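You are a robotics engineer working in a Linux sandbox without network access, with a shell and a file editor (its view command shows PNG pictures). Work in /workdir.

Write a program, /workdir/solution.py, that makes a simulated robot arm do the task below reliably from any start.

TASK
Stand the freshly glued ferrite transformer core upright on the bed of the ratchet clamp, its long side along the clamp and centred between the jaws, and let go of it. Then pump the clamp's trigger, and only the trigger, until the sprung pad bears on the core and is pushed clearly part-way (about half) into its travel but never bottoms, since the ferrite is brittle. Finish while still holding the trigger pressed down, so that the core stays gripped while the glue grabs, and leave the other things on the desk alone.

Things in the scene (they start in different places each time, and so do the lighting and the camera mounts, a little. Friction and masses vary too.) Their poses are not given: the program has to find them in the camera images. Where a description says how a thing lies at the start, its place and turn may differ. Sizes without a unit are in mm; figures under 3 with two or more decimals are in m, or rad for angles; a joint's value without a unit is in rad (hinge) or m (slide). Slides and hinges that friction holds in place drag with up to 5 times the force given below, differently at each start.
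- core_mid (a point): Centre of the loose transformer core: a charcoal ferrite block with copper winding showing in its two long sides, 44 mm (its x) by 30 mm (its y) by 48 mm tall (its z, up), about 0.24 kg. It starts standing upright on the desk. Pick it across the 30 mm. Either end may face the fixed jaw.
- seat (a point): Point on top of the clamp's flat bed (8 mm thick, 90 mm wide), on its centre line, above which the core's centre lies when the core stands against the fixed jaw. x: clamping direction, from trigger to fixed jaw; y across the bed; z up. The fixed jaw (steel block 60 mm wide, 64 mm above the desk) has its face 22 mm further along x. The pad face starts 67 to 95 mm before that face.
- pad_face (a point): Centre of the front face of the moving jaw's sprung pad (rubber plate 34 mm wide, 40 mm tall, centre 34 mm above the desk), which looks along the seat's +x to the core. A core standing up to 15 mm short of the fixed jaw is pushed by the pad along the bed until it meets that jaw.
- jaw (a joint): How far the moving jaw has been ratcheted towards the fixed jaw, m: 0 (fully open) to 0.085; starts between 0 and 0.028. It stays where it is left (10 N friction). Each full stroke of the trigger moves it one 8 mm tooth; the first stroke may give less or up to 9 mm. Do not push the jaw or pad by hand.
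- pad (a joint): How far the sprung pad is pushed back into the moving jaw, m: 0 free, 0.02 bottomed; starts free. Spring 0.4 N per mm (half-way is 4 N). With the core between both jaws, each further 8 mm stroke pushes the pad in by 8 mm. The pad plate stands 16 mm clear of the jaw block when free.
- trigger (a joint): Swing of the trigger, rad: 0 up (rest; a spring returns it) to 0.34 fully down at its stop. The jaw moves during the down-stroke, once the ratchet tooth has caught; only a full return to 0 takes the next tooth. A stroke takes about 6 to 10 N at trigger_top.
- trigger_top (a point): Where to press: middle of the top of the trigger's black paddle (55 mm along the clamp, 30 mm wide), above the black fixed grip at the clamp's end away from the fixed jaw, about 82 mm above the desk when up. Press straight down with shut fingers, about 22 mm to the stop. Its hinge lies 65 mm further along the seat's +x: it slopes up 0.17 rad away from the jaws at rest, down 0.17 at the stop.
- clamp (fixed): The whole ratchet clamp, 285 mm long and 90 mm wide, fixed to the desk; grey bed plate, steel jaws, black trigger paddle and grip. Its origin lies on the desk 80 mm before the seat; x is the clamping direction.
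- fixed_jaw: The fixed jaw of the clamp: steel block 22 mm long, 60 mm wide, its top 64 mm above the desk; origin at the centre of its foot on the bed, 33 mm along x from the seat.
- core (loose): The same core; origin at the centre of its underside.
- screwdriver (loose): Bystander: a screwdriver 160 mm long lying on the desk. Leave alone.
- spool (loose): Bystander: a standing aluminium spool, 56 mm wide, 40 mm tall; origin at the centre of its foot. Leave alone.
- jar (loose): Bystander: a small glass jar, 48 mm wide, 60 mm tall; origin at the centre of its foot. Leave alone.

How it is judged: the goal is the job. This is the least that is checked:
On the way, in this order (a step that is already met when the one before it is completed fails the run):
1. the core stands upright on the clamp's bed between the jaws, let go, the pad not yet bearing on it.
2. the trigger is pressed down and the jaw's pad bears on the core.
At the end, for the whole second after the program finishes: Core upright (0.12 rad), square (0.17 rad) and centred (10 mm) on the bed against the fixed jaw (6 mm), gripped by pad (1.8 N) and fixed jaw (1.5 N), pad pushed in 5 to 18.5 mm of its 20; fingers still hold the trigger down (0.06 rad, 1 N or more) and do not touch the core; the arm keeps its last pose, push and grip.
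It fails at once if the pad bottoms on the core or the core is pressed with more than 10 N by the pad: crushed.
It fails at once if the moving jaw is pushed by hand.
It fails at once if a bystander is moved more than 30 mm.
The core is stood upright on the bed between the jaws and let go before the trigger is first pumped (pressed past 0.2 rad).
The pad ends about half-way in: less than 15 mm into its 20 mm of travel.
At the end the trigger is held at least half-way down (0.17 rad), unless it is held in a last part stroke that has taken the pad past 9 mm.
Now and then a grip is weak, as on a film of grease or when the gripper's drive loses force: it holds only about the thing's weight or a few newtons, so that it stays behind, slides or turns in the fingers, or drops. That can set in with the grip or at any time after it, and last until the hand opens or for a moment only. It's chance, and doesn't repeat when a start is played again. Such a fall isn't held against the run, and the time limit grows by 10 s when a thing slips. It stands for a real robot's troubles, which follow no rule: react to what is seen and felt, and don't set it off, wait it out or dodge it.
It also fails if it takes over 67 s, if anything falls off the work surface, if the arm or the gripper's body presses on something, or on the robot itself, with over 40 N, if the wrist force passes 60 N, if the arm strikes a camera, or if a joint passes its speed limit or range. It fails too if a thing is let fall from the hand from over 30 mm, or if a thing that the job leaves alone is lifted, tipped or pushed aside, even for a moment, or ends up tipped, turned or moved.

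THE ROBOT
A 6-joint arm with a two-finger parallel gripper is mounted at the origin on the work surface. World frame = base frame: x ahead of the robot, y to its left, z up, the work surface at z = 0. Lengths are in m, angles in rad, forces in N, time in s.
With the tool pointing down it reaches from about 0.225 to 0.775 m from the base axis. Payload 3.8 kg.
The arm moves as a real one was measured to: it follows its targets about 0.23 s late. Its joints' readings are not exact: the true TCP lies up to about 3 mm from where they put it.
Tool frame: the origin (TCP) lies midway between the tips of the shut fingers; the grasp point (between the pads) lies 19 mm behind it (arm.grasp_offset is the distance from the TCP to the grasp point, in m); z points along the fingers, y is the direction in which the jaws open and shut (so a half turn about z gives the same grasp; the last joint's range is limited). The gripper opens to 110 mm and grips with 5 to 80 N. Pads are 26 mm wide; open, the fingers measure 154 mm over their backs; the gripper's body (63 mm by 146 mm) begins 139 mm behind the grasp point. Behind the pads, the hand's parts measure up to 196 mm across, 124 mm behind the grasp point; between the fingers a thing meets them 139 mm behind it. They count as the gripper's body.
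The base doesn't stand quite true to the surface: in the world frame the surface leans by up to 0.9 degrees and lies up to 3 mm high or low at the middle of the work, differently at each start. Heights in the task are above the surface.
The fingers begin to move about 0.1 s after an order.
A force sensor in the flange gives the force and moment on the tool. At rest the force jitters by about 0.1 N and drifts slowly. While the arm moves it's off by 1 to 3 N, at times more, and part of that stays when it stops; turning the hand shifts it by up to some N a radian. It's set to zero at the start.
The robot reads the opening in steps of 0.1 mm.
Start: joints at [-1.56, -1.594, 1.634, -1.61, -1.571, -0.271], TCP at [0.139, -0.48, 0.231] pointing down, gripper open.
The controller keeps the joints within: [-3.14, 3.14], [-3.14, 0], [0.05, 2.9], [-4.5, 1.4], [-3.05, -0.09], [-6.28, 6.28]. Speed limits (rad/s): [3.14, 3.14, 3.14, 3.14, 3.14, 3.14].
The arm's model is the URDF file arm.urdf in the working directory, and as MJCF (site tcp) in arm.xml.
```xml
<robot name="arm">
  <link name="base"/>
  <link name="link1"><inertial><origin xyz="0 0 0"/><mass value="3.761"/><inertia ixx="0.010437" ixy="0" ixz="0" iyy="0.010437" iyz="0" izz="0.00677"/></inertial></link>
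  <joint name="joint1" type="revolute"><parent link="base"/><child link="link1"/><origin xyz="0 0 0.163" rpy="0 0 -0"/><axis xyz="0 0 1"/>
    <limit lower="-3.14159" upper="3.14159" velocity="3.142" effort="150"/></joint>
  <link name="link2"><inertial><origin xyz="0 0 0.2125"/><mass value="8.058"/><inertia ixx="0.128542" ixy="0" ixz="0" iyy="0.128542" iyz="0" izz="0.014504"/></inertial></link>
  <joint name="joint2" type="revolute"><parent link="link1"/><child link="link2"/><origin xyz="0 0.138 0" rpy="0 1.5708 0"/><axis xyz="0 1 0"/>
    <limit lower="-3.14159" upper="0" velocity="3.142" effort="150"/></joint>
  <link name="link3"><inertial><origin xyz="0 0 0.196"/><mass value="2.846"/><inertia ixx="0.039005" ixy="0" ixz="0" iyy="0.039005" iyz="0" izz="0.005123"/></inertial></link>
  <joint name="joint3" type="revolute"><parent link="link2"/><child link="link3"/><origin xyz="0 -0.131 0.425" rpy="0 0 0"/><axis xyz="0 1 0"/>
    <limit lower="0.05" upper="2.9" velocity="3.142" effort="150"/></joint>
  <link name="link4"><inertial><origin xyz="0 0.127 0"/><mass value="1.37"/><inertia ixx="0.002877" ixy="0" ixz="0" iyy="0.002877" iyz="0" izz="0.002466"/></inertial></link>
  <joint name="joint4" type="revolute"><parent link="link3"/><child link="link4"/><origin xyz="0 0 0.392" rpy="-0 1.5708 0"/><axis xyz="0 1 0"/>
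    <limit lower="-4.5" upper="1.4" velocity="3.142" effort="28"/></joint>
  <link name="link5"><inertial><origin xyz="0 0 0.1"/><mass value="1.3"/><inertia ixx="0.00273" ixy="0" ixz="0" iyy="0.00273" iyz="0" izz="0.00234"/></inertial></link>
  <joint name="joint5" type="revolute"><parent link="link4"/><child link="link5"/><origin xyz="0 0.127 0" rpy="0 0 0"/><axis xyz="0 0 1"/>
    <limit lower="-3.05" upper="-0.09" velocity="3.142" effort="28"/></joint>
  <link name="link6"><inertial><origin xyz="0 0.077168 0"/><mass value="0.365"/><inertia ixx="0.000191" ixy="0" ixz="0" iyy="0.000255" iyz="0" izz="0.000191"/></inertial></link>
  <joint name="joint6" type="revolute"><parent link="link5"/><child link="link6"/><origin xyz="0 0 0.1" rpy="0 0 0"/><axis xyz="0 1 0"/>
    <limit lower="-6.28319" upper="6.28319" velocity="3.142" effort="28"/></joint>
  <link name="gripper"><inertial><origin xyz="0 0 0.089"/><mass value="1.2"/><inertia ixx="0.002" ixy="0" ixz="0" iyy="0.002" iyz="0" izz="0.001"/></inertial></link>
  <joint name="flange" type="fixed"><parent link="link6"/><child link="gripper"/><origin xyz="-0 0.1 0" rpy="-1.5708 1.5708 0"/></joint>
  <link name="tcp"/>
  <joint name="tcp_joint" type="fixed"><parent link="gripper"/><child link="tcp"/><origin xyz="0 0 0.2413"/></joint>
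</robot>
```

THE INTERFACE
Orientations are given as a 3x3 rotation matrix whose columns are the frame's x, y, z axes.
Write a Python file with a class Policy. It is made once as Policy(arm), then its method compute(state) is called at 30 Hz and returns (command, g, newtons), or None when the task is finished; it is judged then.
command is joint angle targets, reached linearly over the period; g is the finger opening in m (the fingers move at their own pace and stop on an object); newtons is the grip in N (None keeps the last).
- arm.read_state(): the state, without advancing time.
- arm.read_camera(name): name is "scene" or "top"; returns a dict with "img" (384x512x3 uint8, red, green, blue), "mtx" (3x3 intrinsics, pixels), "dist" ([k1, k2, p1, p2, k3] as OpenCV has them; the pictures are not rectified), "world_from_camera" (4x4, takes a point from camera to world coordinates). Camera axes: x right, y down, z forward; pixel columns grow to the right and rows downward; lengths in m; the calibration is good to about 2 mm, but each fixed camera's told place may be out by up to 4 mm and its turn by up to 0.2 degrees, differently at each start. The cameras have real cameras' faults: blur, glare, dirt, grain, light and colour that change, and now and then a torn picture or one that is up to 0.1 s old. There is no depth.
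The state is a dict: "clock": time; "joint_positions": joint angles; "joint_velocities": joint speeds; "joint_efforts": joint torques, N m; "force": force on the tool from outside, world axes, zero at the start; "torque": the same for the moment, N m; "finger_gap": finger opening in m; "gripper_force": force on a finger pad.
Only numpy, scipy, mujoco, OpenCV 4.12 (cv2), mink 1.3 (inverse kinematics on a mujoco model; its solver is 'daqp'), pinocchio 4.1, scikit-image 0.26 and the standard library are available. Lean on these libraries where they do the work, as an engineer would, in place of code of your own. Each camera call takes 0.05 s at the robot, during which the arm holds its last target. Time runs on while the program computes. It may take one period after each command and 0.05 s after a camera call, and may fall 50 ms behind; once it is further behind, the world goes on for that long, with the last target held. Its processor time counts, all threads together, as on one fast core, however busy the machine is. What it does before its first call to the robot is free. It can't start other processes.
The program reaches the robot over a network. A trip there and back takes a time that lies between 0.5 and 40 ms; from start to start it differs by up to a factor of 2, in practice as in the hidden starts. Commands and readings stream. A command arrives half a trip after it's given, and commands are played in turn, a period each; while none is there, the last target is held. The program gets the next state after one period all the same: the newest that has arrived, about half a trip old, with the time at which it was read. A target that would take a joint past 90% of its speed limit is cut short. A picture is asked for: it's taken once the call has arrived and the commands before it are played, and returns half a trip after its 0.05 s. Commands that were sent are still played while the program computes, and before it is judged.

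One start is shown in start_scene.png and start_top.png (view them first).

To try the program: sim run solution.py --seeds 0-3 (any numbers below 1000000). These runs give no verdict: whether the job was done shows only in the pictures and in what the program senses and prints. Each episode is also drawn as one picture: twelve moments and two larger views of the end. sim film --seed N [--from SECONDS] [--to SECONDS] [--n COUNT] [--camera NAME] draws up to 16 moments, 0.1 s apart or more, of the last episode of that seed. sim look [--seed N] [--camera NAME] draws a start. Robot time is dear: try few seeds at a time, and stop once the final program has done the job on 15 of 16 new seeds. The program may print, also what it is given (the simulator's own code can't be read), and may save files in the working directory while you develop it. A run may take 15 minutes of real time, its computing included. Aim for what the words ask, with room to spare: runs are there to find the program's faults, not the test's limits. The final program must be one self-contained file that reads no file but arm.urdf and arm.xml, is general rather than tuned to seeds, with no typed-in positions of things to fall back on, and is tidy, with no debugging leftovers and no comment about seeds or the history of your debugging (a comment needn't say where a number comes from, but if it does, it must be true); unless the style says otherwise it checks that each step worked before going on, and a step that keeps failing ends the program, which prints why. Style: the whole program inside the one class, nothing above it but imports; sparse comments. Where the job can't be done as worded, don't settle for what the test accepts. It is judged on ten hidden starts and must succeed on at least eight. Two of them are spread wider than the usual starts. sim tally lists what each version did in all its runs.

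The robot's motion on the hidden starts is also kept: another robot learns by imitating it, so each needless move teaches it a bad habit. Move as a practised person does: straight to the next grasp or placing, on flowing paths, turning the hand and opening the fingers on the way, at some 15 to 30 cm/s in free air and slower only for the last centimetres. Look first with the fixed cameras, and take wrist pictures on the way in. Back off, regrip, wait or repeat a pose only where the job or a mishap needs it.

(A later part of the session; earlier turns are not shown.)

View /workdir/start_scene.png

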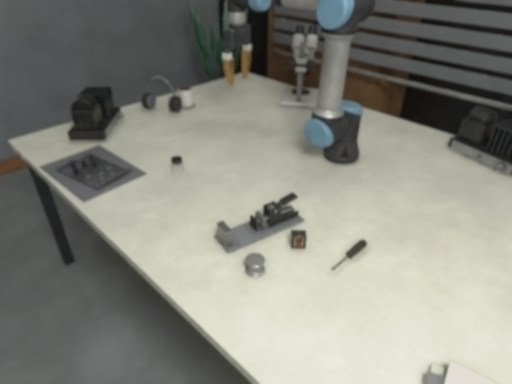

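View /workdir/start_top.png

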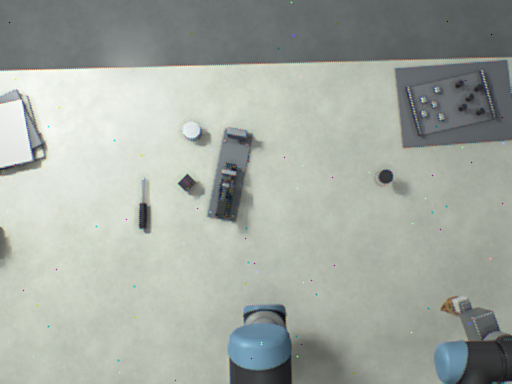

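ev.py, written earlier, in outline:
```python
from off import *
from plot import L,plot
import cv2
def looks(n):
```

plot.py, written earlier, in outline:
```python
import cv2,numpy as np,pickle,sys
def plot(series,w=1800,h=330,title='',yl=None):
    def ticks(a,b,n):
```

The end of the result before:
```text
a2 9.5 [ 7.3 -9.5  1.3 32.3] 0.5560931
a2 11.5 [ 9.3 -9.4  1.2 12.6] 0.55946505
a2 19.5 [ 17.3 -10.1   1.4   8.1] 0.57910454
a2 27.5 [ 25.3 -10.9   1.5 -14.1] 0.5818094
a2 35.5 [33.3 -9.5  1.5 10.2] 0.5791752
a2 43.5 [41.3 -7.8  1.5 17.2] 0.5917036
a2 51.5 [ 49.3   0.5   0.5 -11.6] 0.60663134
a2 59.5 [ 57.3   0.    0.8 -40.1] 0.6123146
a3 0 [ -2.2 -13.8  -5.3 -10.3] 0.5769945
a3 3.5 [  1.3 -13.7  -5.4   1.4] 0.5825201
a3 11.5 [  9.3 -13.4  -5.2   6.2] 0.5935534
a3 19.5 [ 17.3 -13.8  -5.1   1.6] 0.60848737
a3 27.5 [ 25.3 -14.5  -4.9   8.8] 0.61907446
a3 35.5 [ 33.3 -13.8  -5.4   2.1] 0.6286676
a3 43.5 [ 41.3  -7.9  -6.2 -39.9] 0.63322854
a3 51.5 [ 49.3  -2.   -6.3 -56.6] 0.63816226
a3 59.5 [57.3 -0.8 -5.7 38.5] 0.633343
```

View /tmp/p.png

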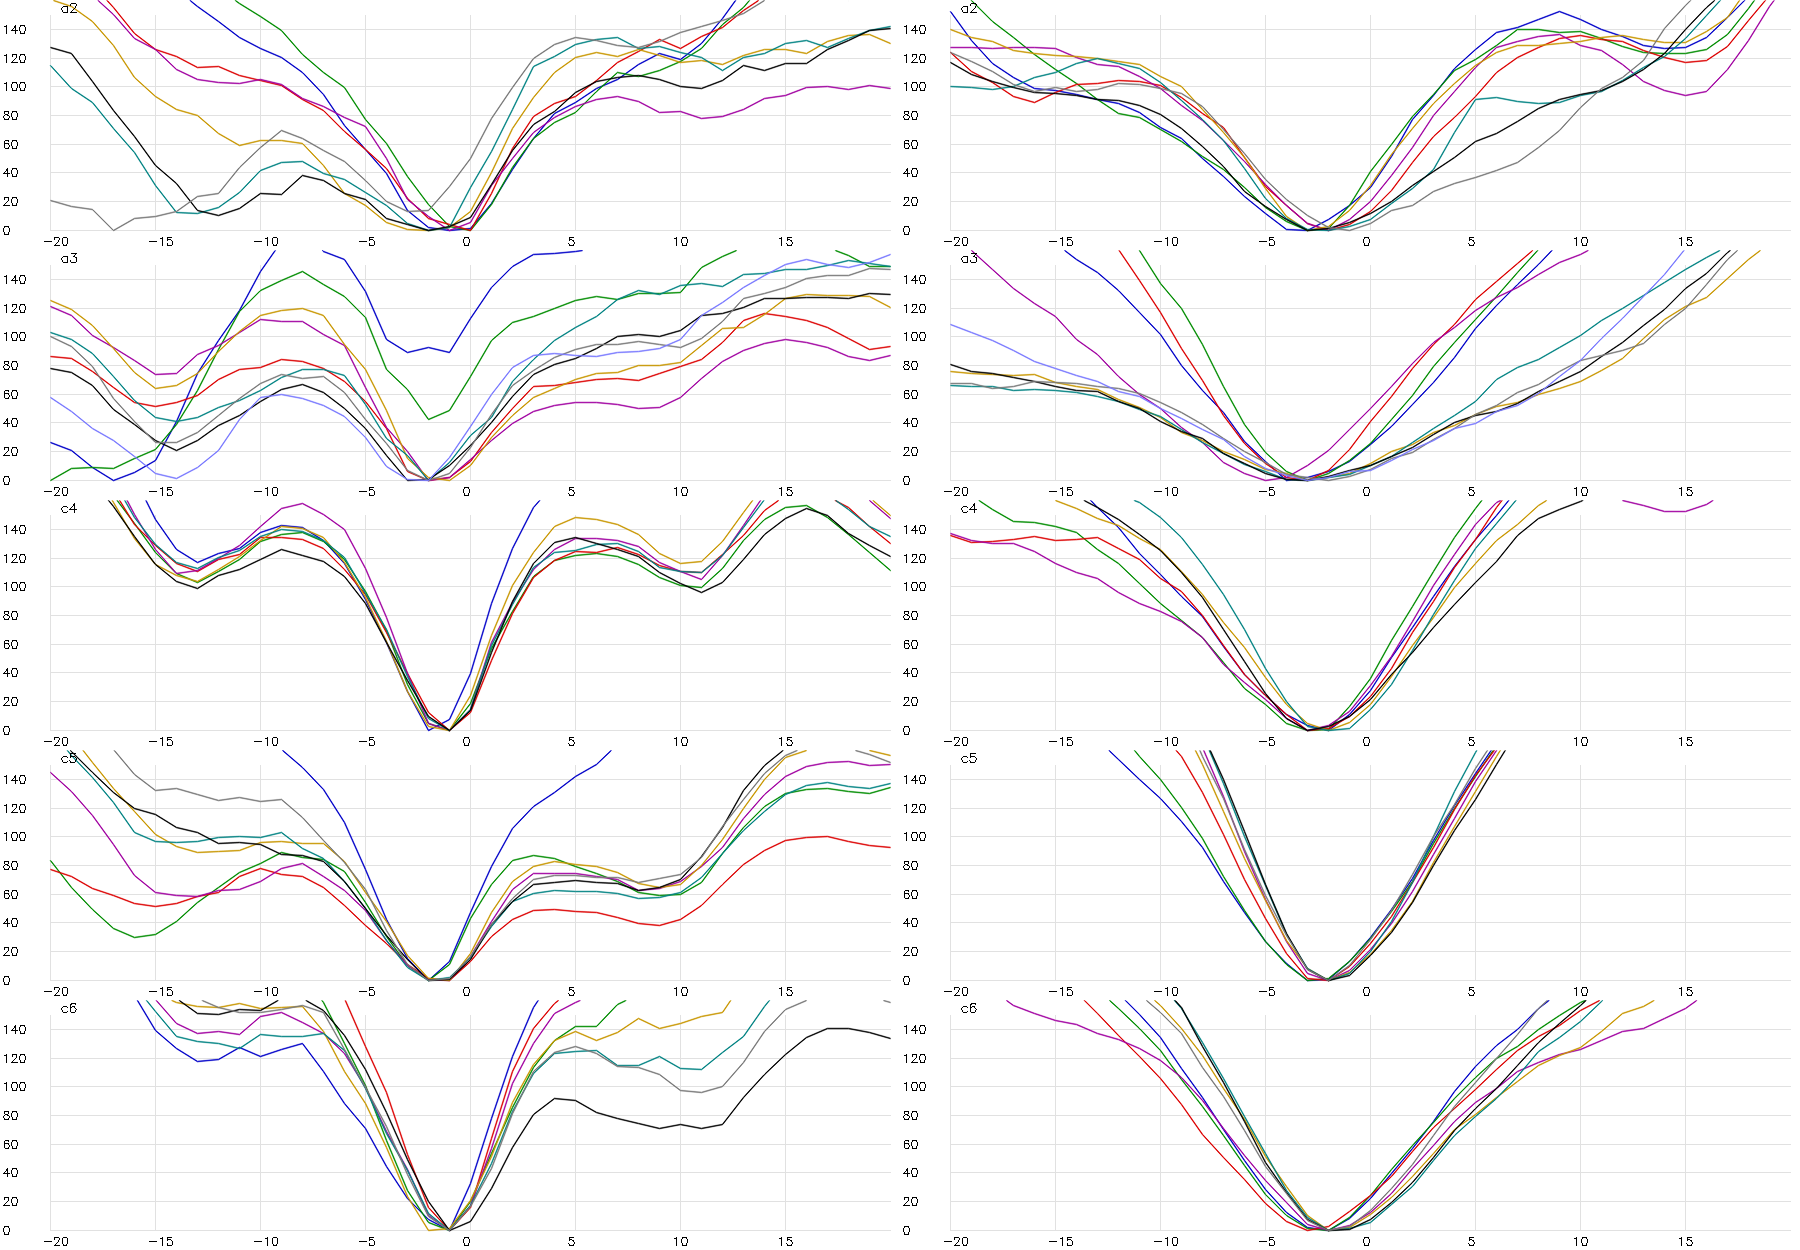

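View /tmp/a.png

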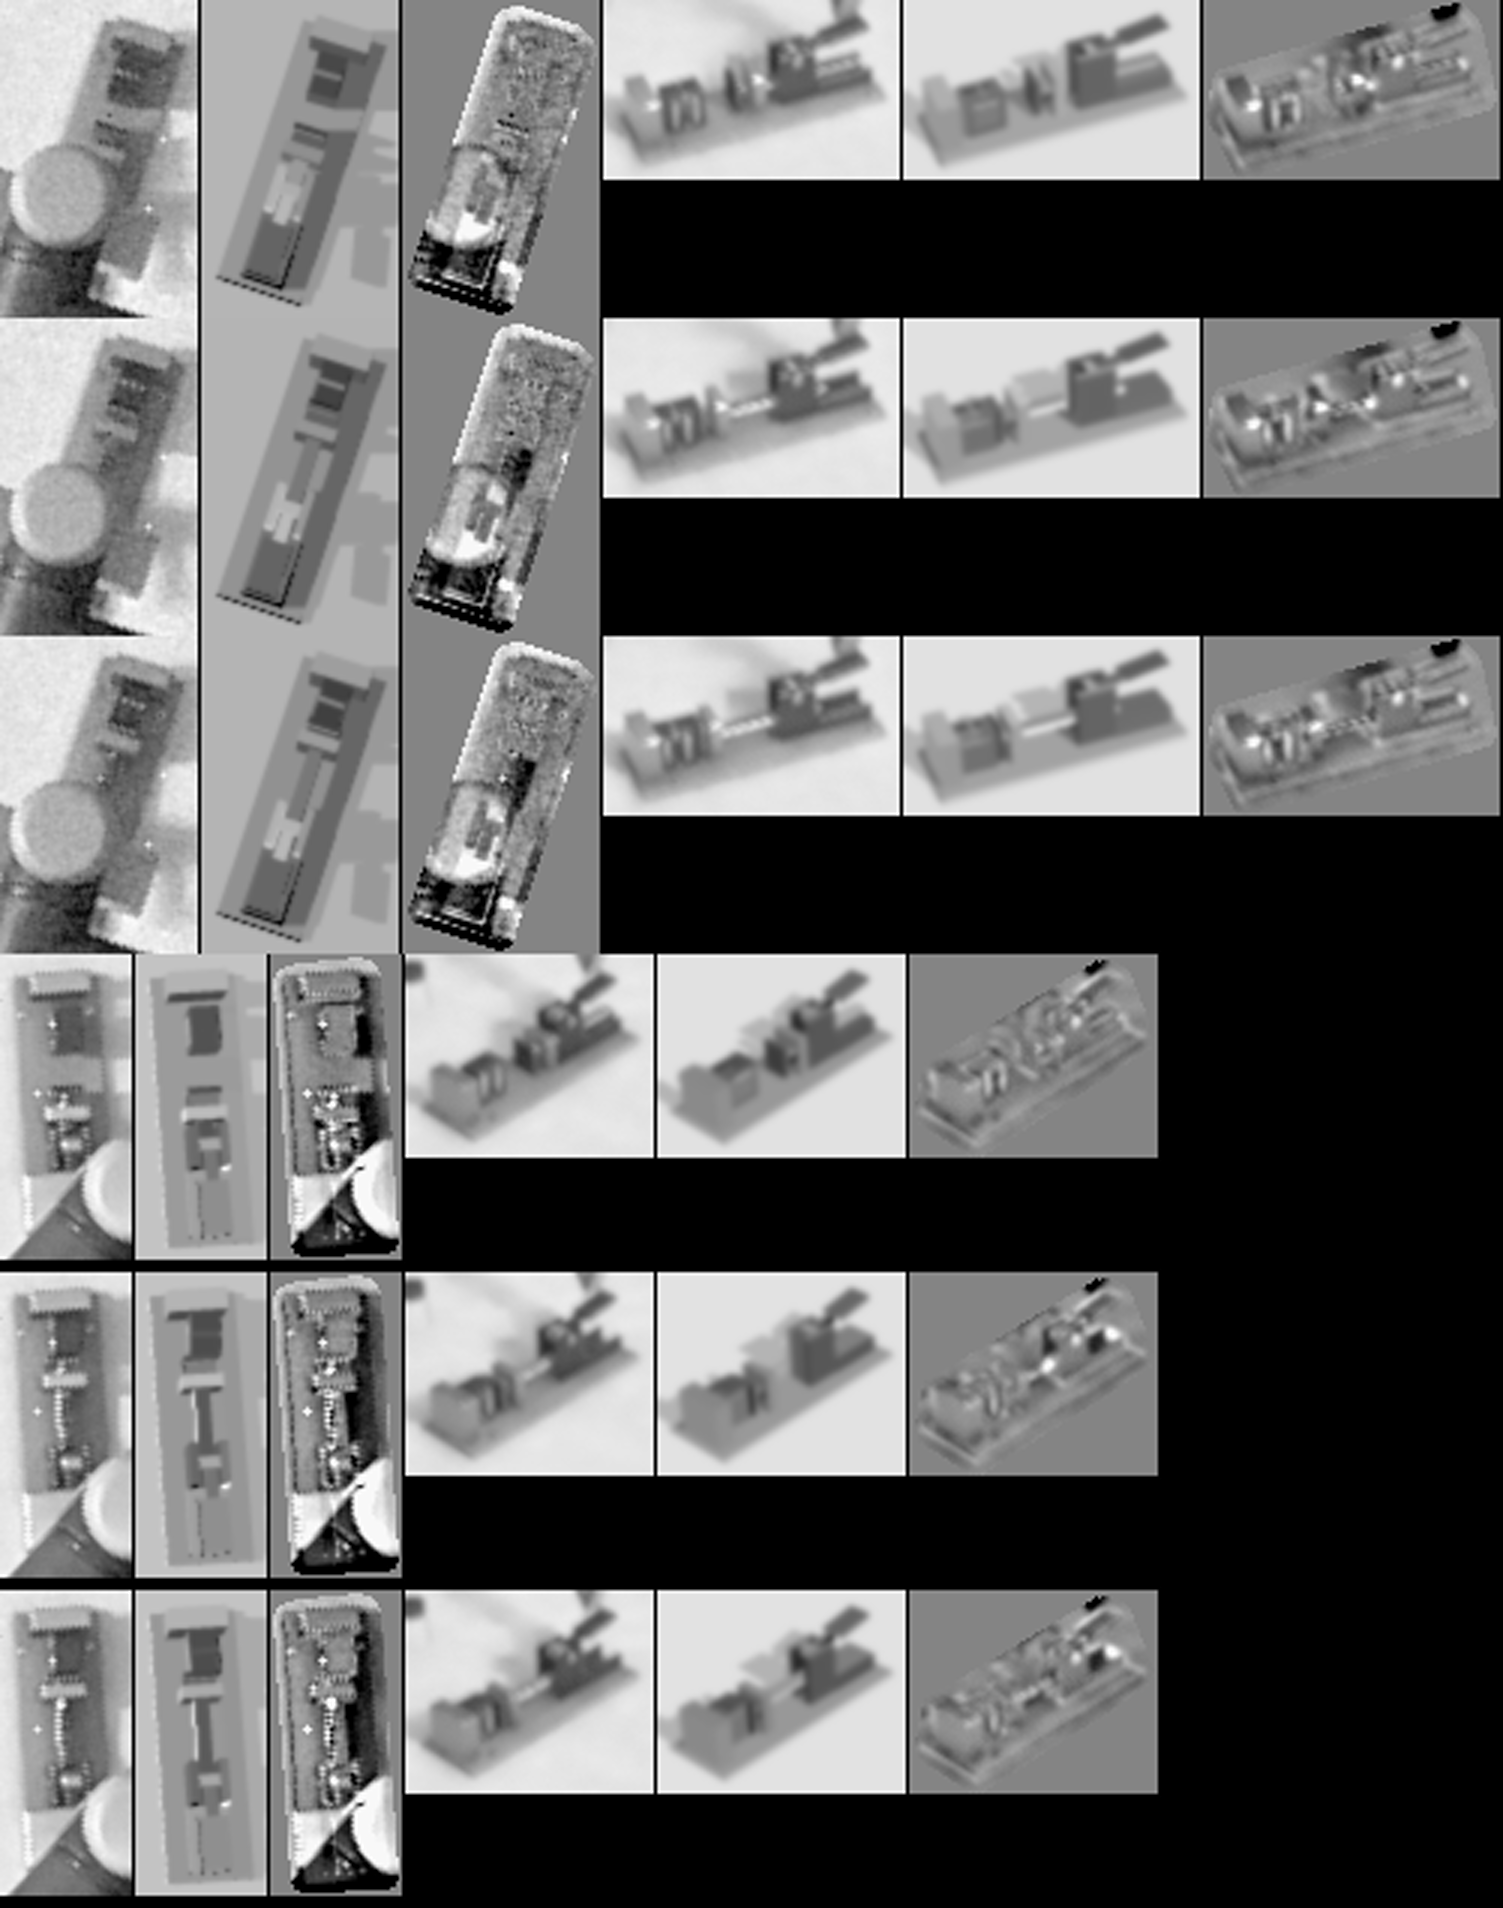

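```bash
cd /workdir; cat > capfit.py <<'E'
from ev import *
from scipy.optimize import least_squares
from scipy.ndimage import map_coordinates
def cap(P,v,img,hand,H=0.392):
    c=hand[:3]+[0,0,H]; u=P.project(v,c)
    rgb=cv2.GaussianBlur(img.astype(np.float32),(0,0),.8)
    blue=(rgb[...,2]-rgb[...,0])
    ang=np.arange(48)*np.pi/24; rad=np.arange(.022,.056,.0005); dirs=np.c_[np.cos(ang),np.sin(ang),0*ang]
    off=np.zeros(3)
    for it in range(2):
        px=P.project(v,c+off+dirs[:,None]*rad[:,None]).astype(np.float32)
        prof=cv2.remap(blue,px,None,cv2.INTER_CUBIC)
        g=-np.gradient(cv2.GaussianBlur(prof,(0,0),2,sigmaY=.5),axis=1); r=rad[g.argmax(1)]
        s=least_squares(lambda p:dirs[:,:2]@p[:2]+p[2]-r,[0,0,np.median(r)],loss='cauchy',f_scale=.001)
        off[:2]+=s.x[:2]
    return off,s.x[2],np.median(abs(s.fun)),u,P.project(v,c+off+dirs*r[:,None])
if __name__=='__main__':
  tiles=[]
  for n in TR:
    ls=looks(n); P=Policy(Arm(ls[0][0])); vs=P.look(3); P.find_clamp(vs); print(n,'fused-top',((P.clamp-P.clamp_seen[0])*1e3).round(1))
    for d,h in ls[1:4]:
        img=np.mean([s['img'] for s in d['top']],0)
        off,r,e,u,pts=cap(P,vs[0],img,h); print('  ',h.round(3),(off*1e3).round(1),round(r*1e3,1),round(e*1e3,2))
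        u=u.astype(int); t=cv2.resize((img[u[1]-32:u[1]+32,u[0]-32:u[0]+32,::-1]*200/np.percentile(img,90)).clip(0,255).astype(np.uint8),None,fx=5,fy=5,interpolation=cv2.INTER_CUBIC)
        for q in (pts-u+32.5)*5: cv2.circle(t,tuple(q.astype(int)),1,(0,0,255))
        tiles.append(t)
  cv2.imwrite('/tmp/a.png',np.vstack([np.hstack(tiles[i:i+5]) for i in (0,5,10)]))
E
python3 capfit.py
```

View /tmp/a.png

```text
a2 fused-top [-0.8  1.5 -0.5  0. ]
   [ 0.494  0.29   0.019 -3.017] [-2.2 -3.4  0. ] 38.3 1.32
   [ 0.669 -0.077  0.038  2.82 ] [-3.6  0.5  0. ] 38.4 0.83
   [ 0.489 -0.017  0.094  2.82 ] [-2.5 -0.5  0. ] 37.3 0.99
a3 fused-top [ 1.3  2.5 -2.4  0. ]
   [0.329 0.26  0.016 2.047] [-1.3 -2.7  0. ] 35.2 0.88
   [ 0.597 -0.156  0.036 -3.067] [-4.5 -0.2  0. ] 37.6 0.78
   [ 0.408 -0.171  0.092 -3.067] [-1.7  1.1  0. ] 37.9 1.19
c4 fused-top [-1.  -1.1  1.4  0. ]
   [ 0.46  -0.128  0.092  2.815] [-3.7  4.   0. ] 37.6 0.85
   [ 0.46  -0.128  0.091  2.815] [-3.6  3.9  0. ] 37.6 0.89
   [ 0.46  -0.128  0.091  2.815] [-3.6  4.   0. ] 37.7 1.01
c5 fused-top [ 2.4 -0.9 -0.8  0. ]
   [ 0.446 -0.091  0.09   2.971] [-2.6  2.4  0. ] 37.6 0.98
   [ 0.447 -0.091  0.086  2.971] [-1.9  2.2  0. ] 37.7 1.15
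   [ 0.447 -0.091  0.086  2.971] [-2.1  2.2  0. ] 37.7 1.1
c6 fused-top [ 0.7 -1.   0.2  0. ]
   [ 0.431 -0.03   0.091  3.05 ] [-2.1  1.1  0. ] 37.2 0.94
   [ 0.431 -0.03   0.091  3.05 ] [-2.5  1.4  0. ] 37.0 0.72
   [ 0.431 -0.03   0.091  3.05 ] [-2.7  1.3  0. ] 36.8 0.91
```

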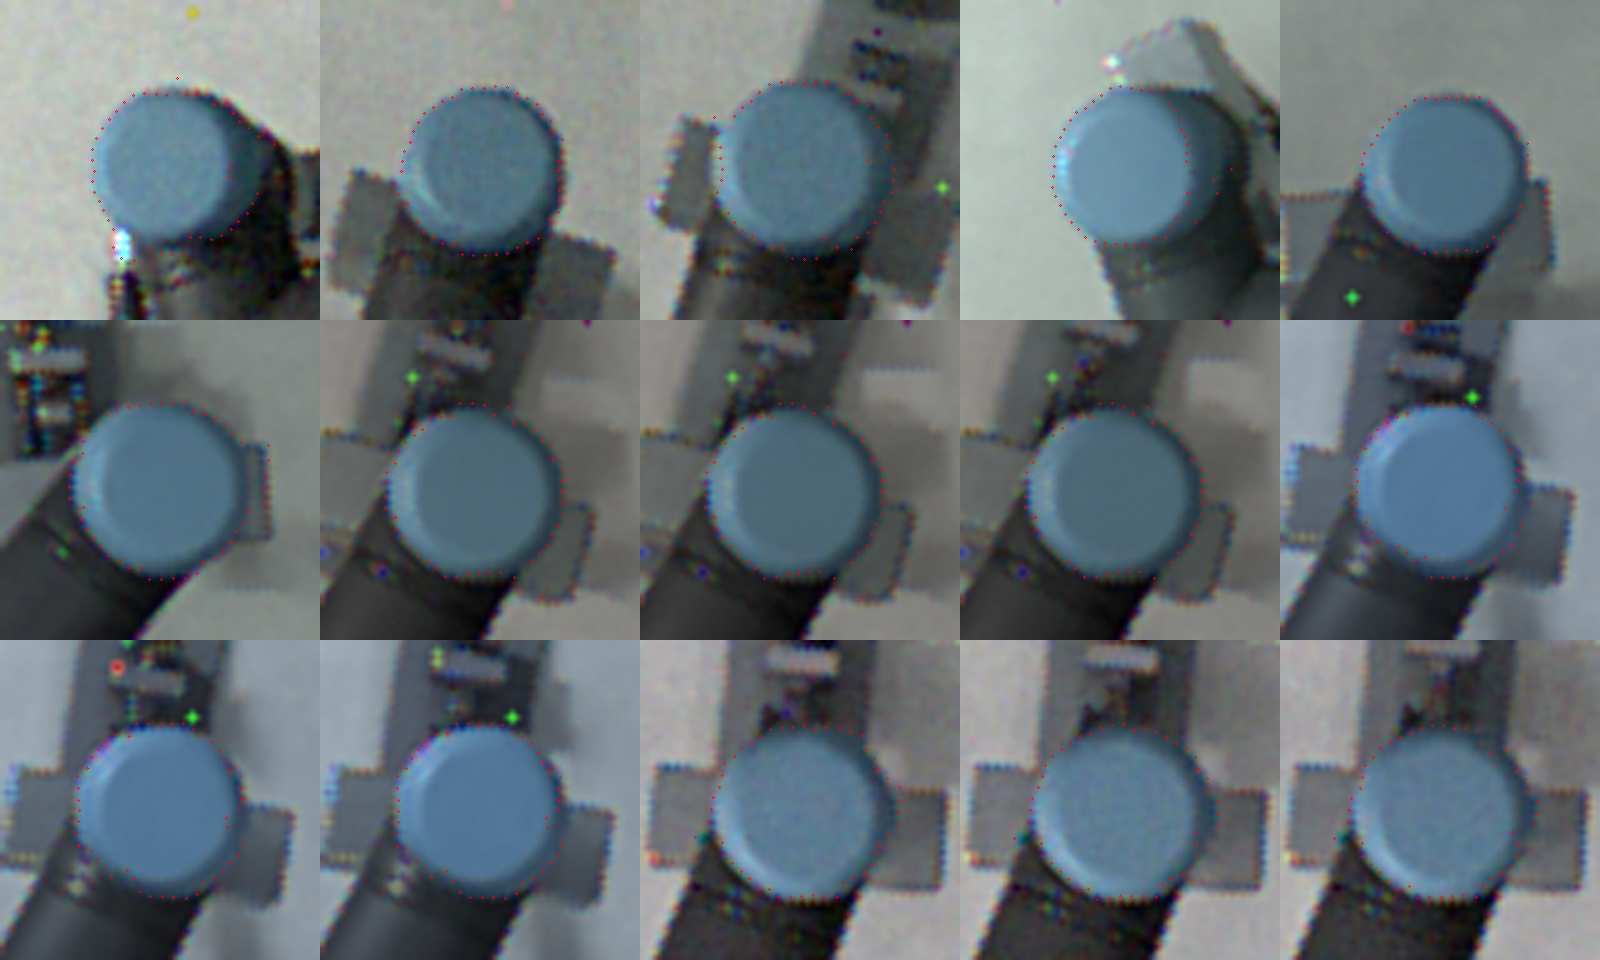

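```bash
cd /workdir; cat > fing.py <<'E'
from ev import *
tiles=[]
for n in ('a2','a3','c4','c5','c6'):
    ls=looks(n); P=Policy(Arm(ls[0][0])); vs=P.look(3); P.find_clamp(vs); print(n,'scene-top',((P.clamp_seen[1]-P.clamp_seen[0])*1e3).round(1))
    for (d,h),gap in zip(ls[1:4] if n[0]=='a' else ls[1:2],(.028,.028,0) if n[0]=='a' else (0,)):
        img=np.mean([s['img'] for s in d['scene']],0); v=vs[1]
        u=P.project(v,h[:3]+[0,0,.04]).astype(int); z=7
        t=cv2.resize((img[u[1]-40:u[1]+28,u[0]-28:u[0]+28,::-1]*220/np.percentile(img,90)).clip(0,255).astype(np.uint8),None,fx=z,fy=z,interpolation=cv2.INTER_CUBIC)
        pts=np.array([[x,y,zz] for x in(-.013,.013) for y in (-gap/2,gap/2) for zz in (0,.038)]+[[0,0,0],[0,0,.1]])@P.turn(h[3]).T+h[:3]
        for q in (P.project(v,pts)-u+[28.5,40.5])*z: cv2.circle(t,tuple(q.astype(int)),2,(0,0,255),-1)
        tiles.append(t)
tiles.append(t*0)
cv2.imwrite('/tmp/a.png',np.vstack([np.hstack(tiles[i:i+5]) for i in (0,5)]))
E
python3 fing.py
```

View /tmp/a.png

```text
a2 scene-top [-0.7  4.4  0.   0. ]
a3 scene-top [ 7.1 12.1  0.   0. ]
c4 scene-top [-4.8 -6.7  0.   0. ]
c5 scene-top [ 5.9 -0.   0.   0. ]
c6 scene-top [ 0.8 -2.6  0.   0. ]
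```

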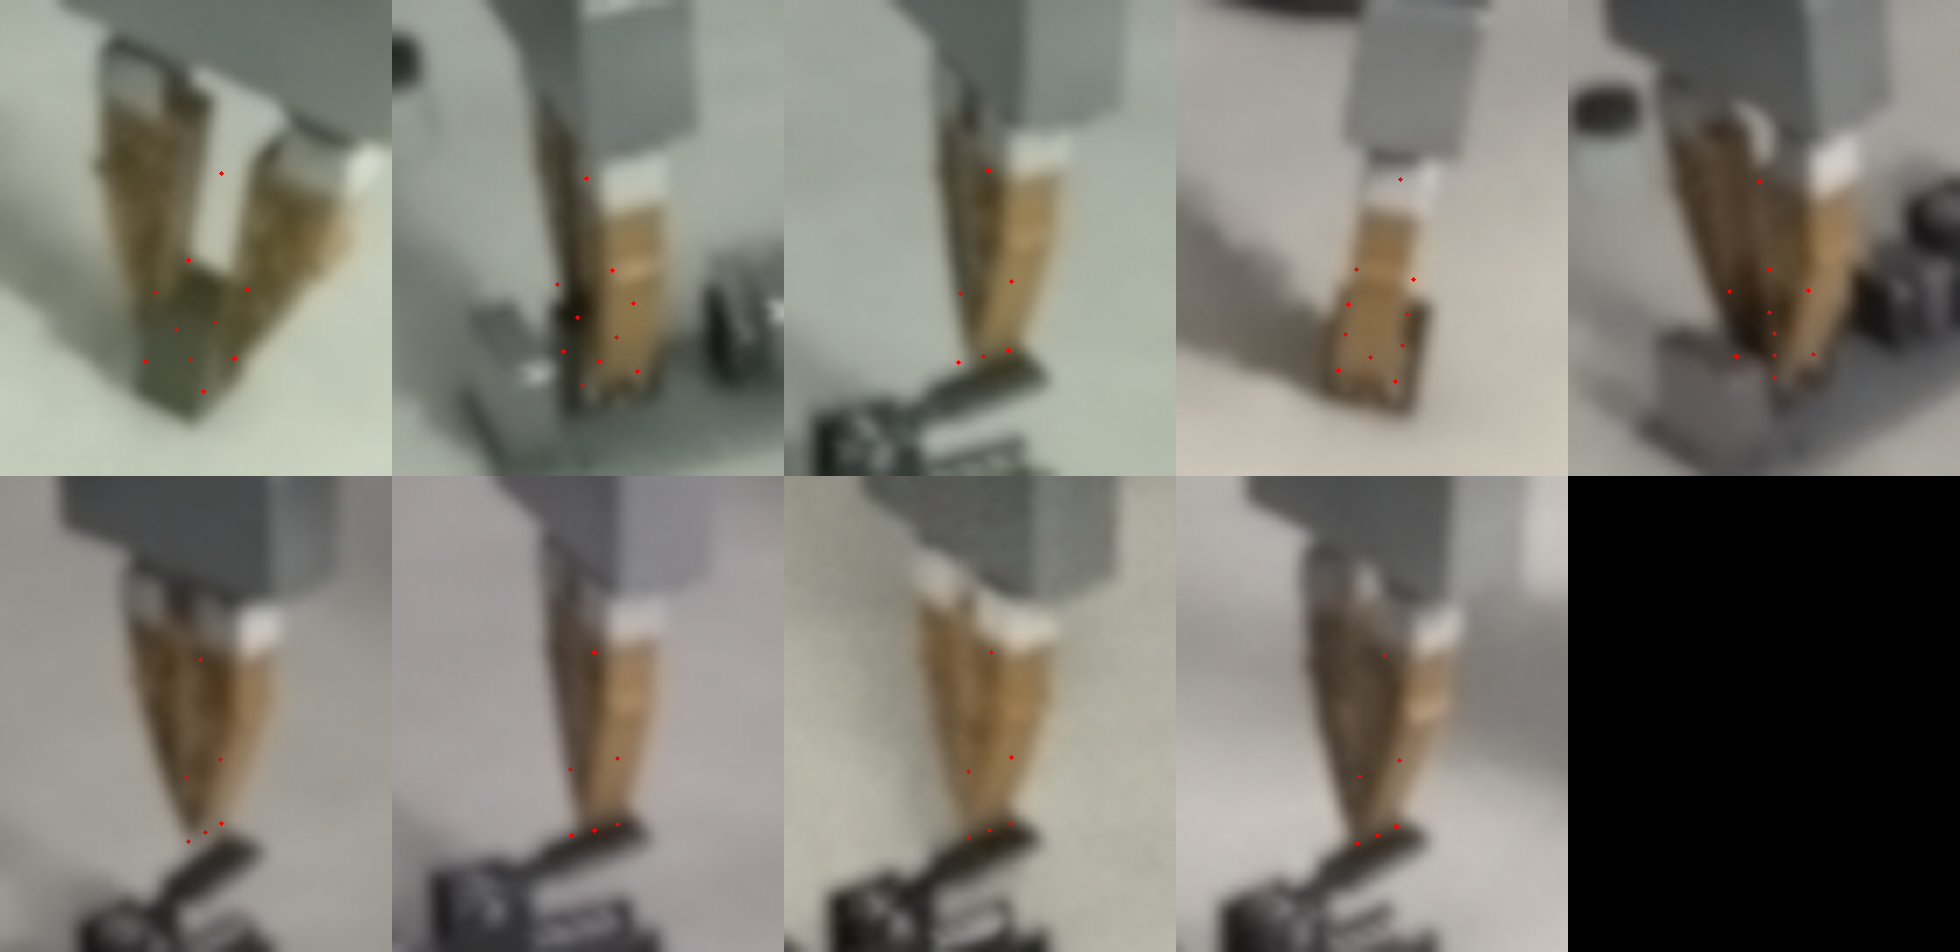

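```bash
cd /workdir; python3 plot.py a3 3 13; python3 -c "
from plot import *
np.set_printoptions(suppress=True,linewidth=200)
d,a=L('a3'); print(d['attrs']['clamp']); i=np.flatnonzero(np.diff(a[:,17])>0)[0]
print((a[i-30:i+30:3][:,[0,1,2,3,5,6,7,9,10,11,15]]*[1,1e3,1e3,1e3,1e3,1e3,1e3,1,1,1,1e3]).round(1))
"; sim film --seed 3 --from 9 --to 12.5 --n 6
```

View /tmp/p.png

```text
[ 0.6076536  -0.15572982 -0.00242621  0.07434418]
[[   8.9  597.7 -156.5   31.6  597.5 -156.4   34.2   -1.3   -0.    -2.5   28.2]
 [   9.   597.7 -156.5   30.4  597.5 -156.4   33.2   -0.7   -0.2   -2.3   28.2]
 [   9.1  597.7 -156.5   29.2  597.5 -156.4   32.    -0.9    0.2   -2.2   28.2]
 [   9.2  597.7 -156.5   28.   597.5 -156.4   30.9   -1.4   -0.1   -2.4   28.2]
 [   9.3  597.7 -156.5   26.8  597.5 -156.4   29.7   -1.5    0.    -1.8   28.2]
 [   9.4  597.7 -156.5   25.6  597.5 -156.4   28.5   -1.5   -0.2   -2.2   28.2]
 [   9.5  597.7 -156.5   24.4  597.5 -156.4   27.3   -1.1   -0.4   -1.8   28.2]
 [   9.6  597.7 -156.5   24.4  597.8 -156.6   26.6   -3.3    0.6    8.2   28.2]
 [   9.7  597.7 -156.5   24.4  598.2 -156.8   26.3   -4.7    1.3   14.9   28.2]
 [   9.8  597.7 -156.5   24.4  598.4 -156.9   26.2   -5.     1.6   17.9   28.2]
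 [   9.9  597.7 -156.5   24.4  598.5 -156.9   26.1   -5.3    1.7   19.3   28.2]
 [  10.   597.7 -156.5   24.4  598.6 -156.9   26.1   -5.4    1.7   19.6   28.2]
 [  10.1  597.7 -156.5   24.4  598.1 -156.7   25.3   -1.1    0.3   -0.6   39.7]
 [  10.2  597.7 -156.5   24.4  597.7 -156.5   24.5   -1.3   -0.4    0.2   59. ]
 [  10.3  597.7 -156.5   24.4  597.7 -156.5   24.4   -1.2   -0.4    0.2   61.6]
 [  10.4  597.7 -156.5   24.4  597.7 -156.5   24.4   -1.2   -0.4    0.    61.9]
 [  10.5  597.7 -156.5   28.4  597.7 -156.5   24.4   -1.2   -0.3    0.4   62.1]
 [  10.6  597.7 -156.5   40.4  597.6 -156.4   24.9   -1.2   -0.1   -0.6   62.1]
 [  10.7  597.7 -156.5   60.4  597.5 -156.4   28.3   -1.    -0.3   -1.7   62.1]
 [  10.8  597.2 -156.5   83.1  597.5 -156.4   37.2   -1.6    0.2   -1.9   62.1]]
picture: /workdir/pics/part_1_3.png
```

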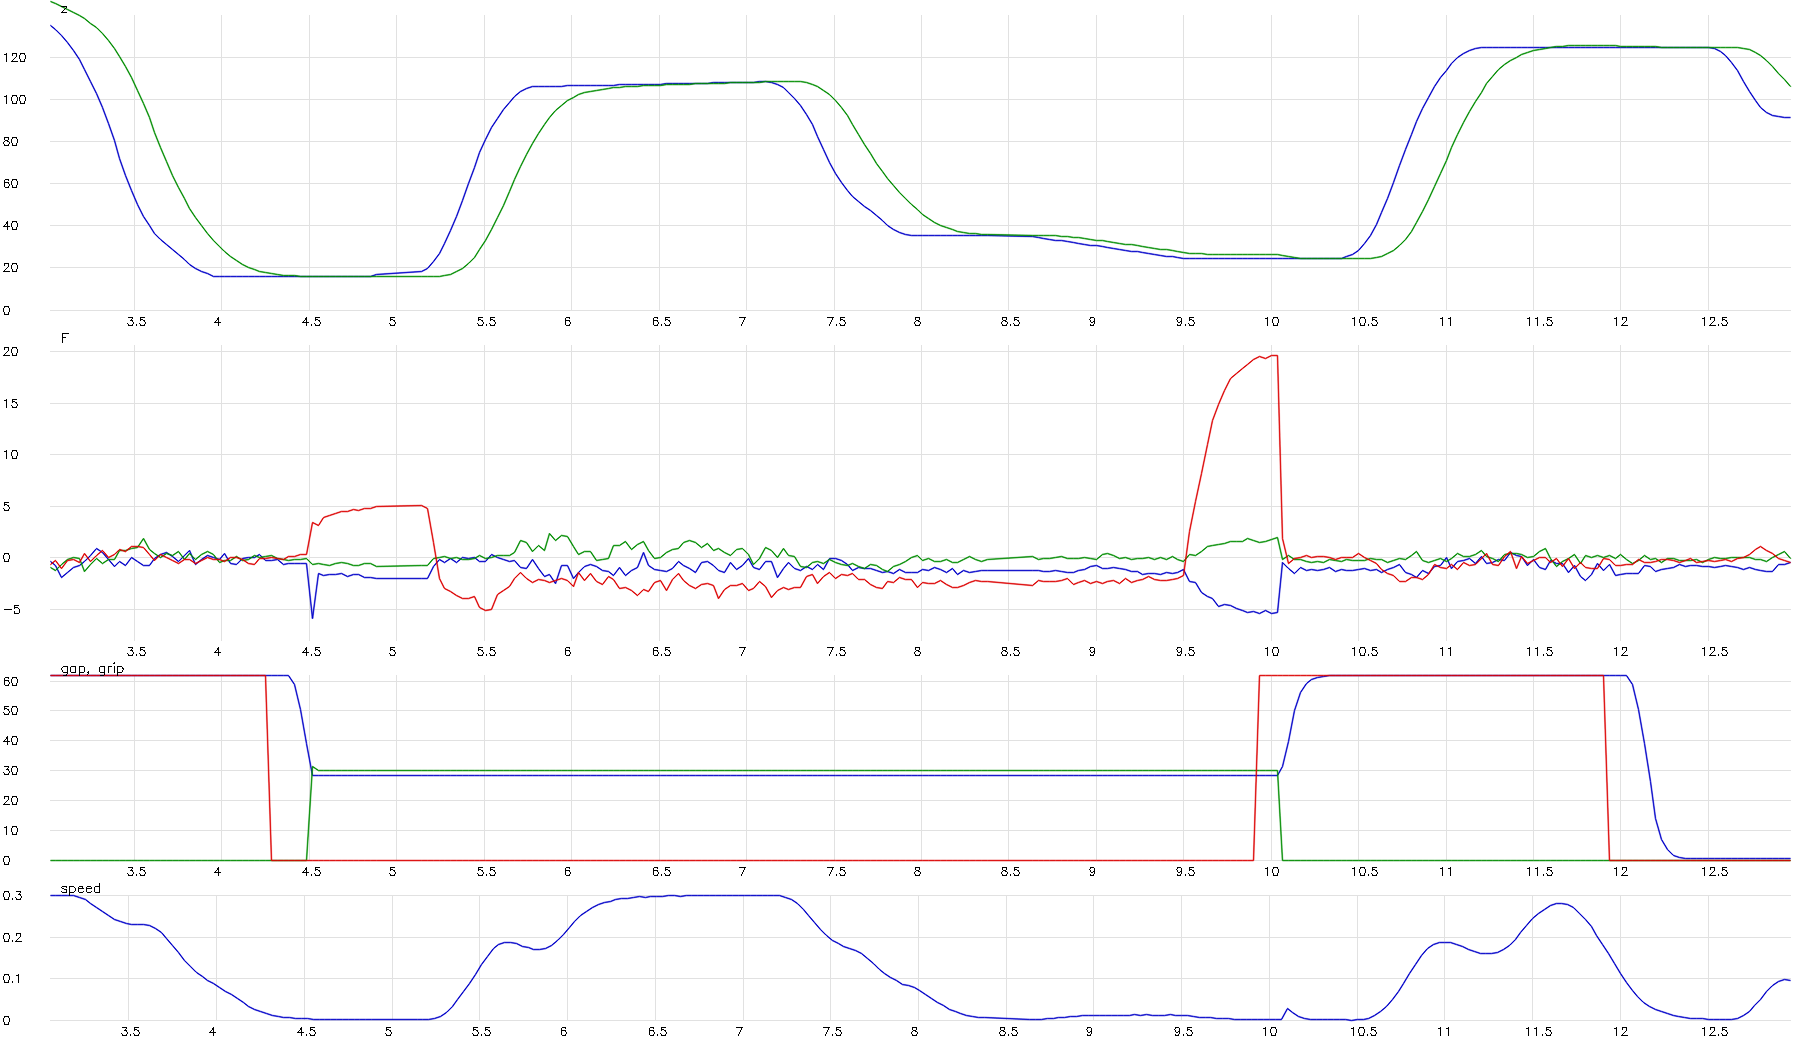

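```bash
cd /workdir; cat > ov.py <<'E'
from ev import *
tiles=[]
n='a3'; ls=looks(n); P=Policy(Arm(ls[0][0])); vs=P.look(3); P.find_clamp(vs)
def tile(img,v,c,boxes,z=10,r=24):
    u=P.project(v,c).astype(int)
    t=cv2.resize(((img[u[1]-r:u[1]+r,u[0]-r:u[0]+r,::-1]/np.percentile(img,90))**.7*220).clip(0,255).astype(np.uint8),None,fx=z,fy=z,interpolation=cv2.INTER_CUBIC)
    for b in boxes:
        cv2.polylines(t,[((P.project(v,b[P.FACES[4]])-u+r+.5)*z).astype(np.int32)],True,(0,0,255))
    return t
for k,cam in enumerate(('top','scene')):
    s=P.clamp_seen[k]; B=np.vstack([P.clamp_boxes(0)[[0,1,4]],P.core_boxes()[:1]+[-.01,0,.008]])@P.turn(s[3]).T+s[:3]
    tiles.append(tile(np.mean([x['img'] for x in ls[3][0][cam]],0),vs[k],s[:3]+[-.03,0,.02],B))
for i in (2,3):
    h=ls[i][1]; B=P.boxes([(-31.5,31.5,-73,73,158,230)])@P.turn(h[3]).T+h[:3]
    tiles.append(tile(np.mean([x['img'] for x in ls[i][0]['top']],0),vs[0],h[:3]+[0,0,.25],B,6,40))
cv2.imwrite('/tmp/a.png',np.hstack(tiles))
E
python3 ov.py
```

View /tmp/a.png

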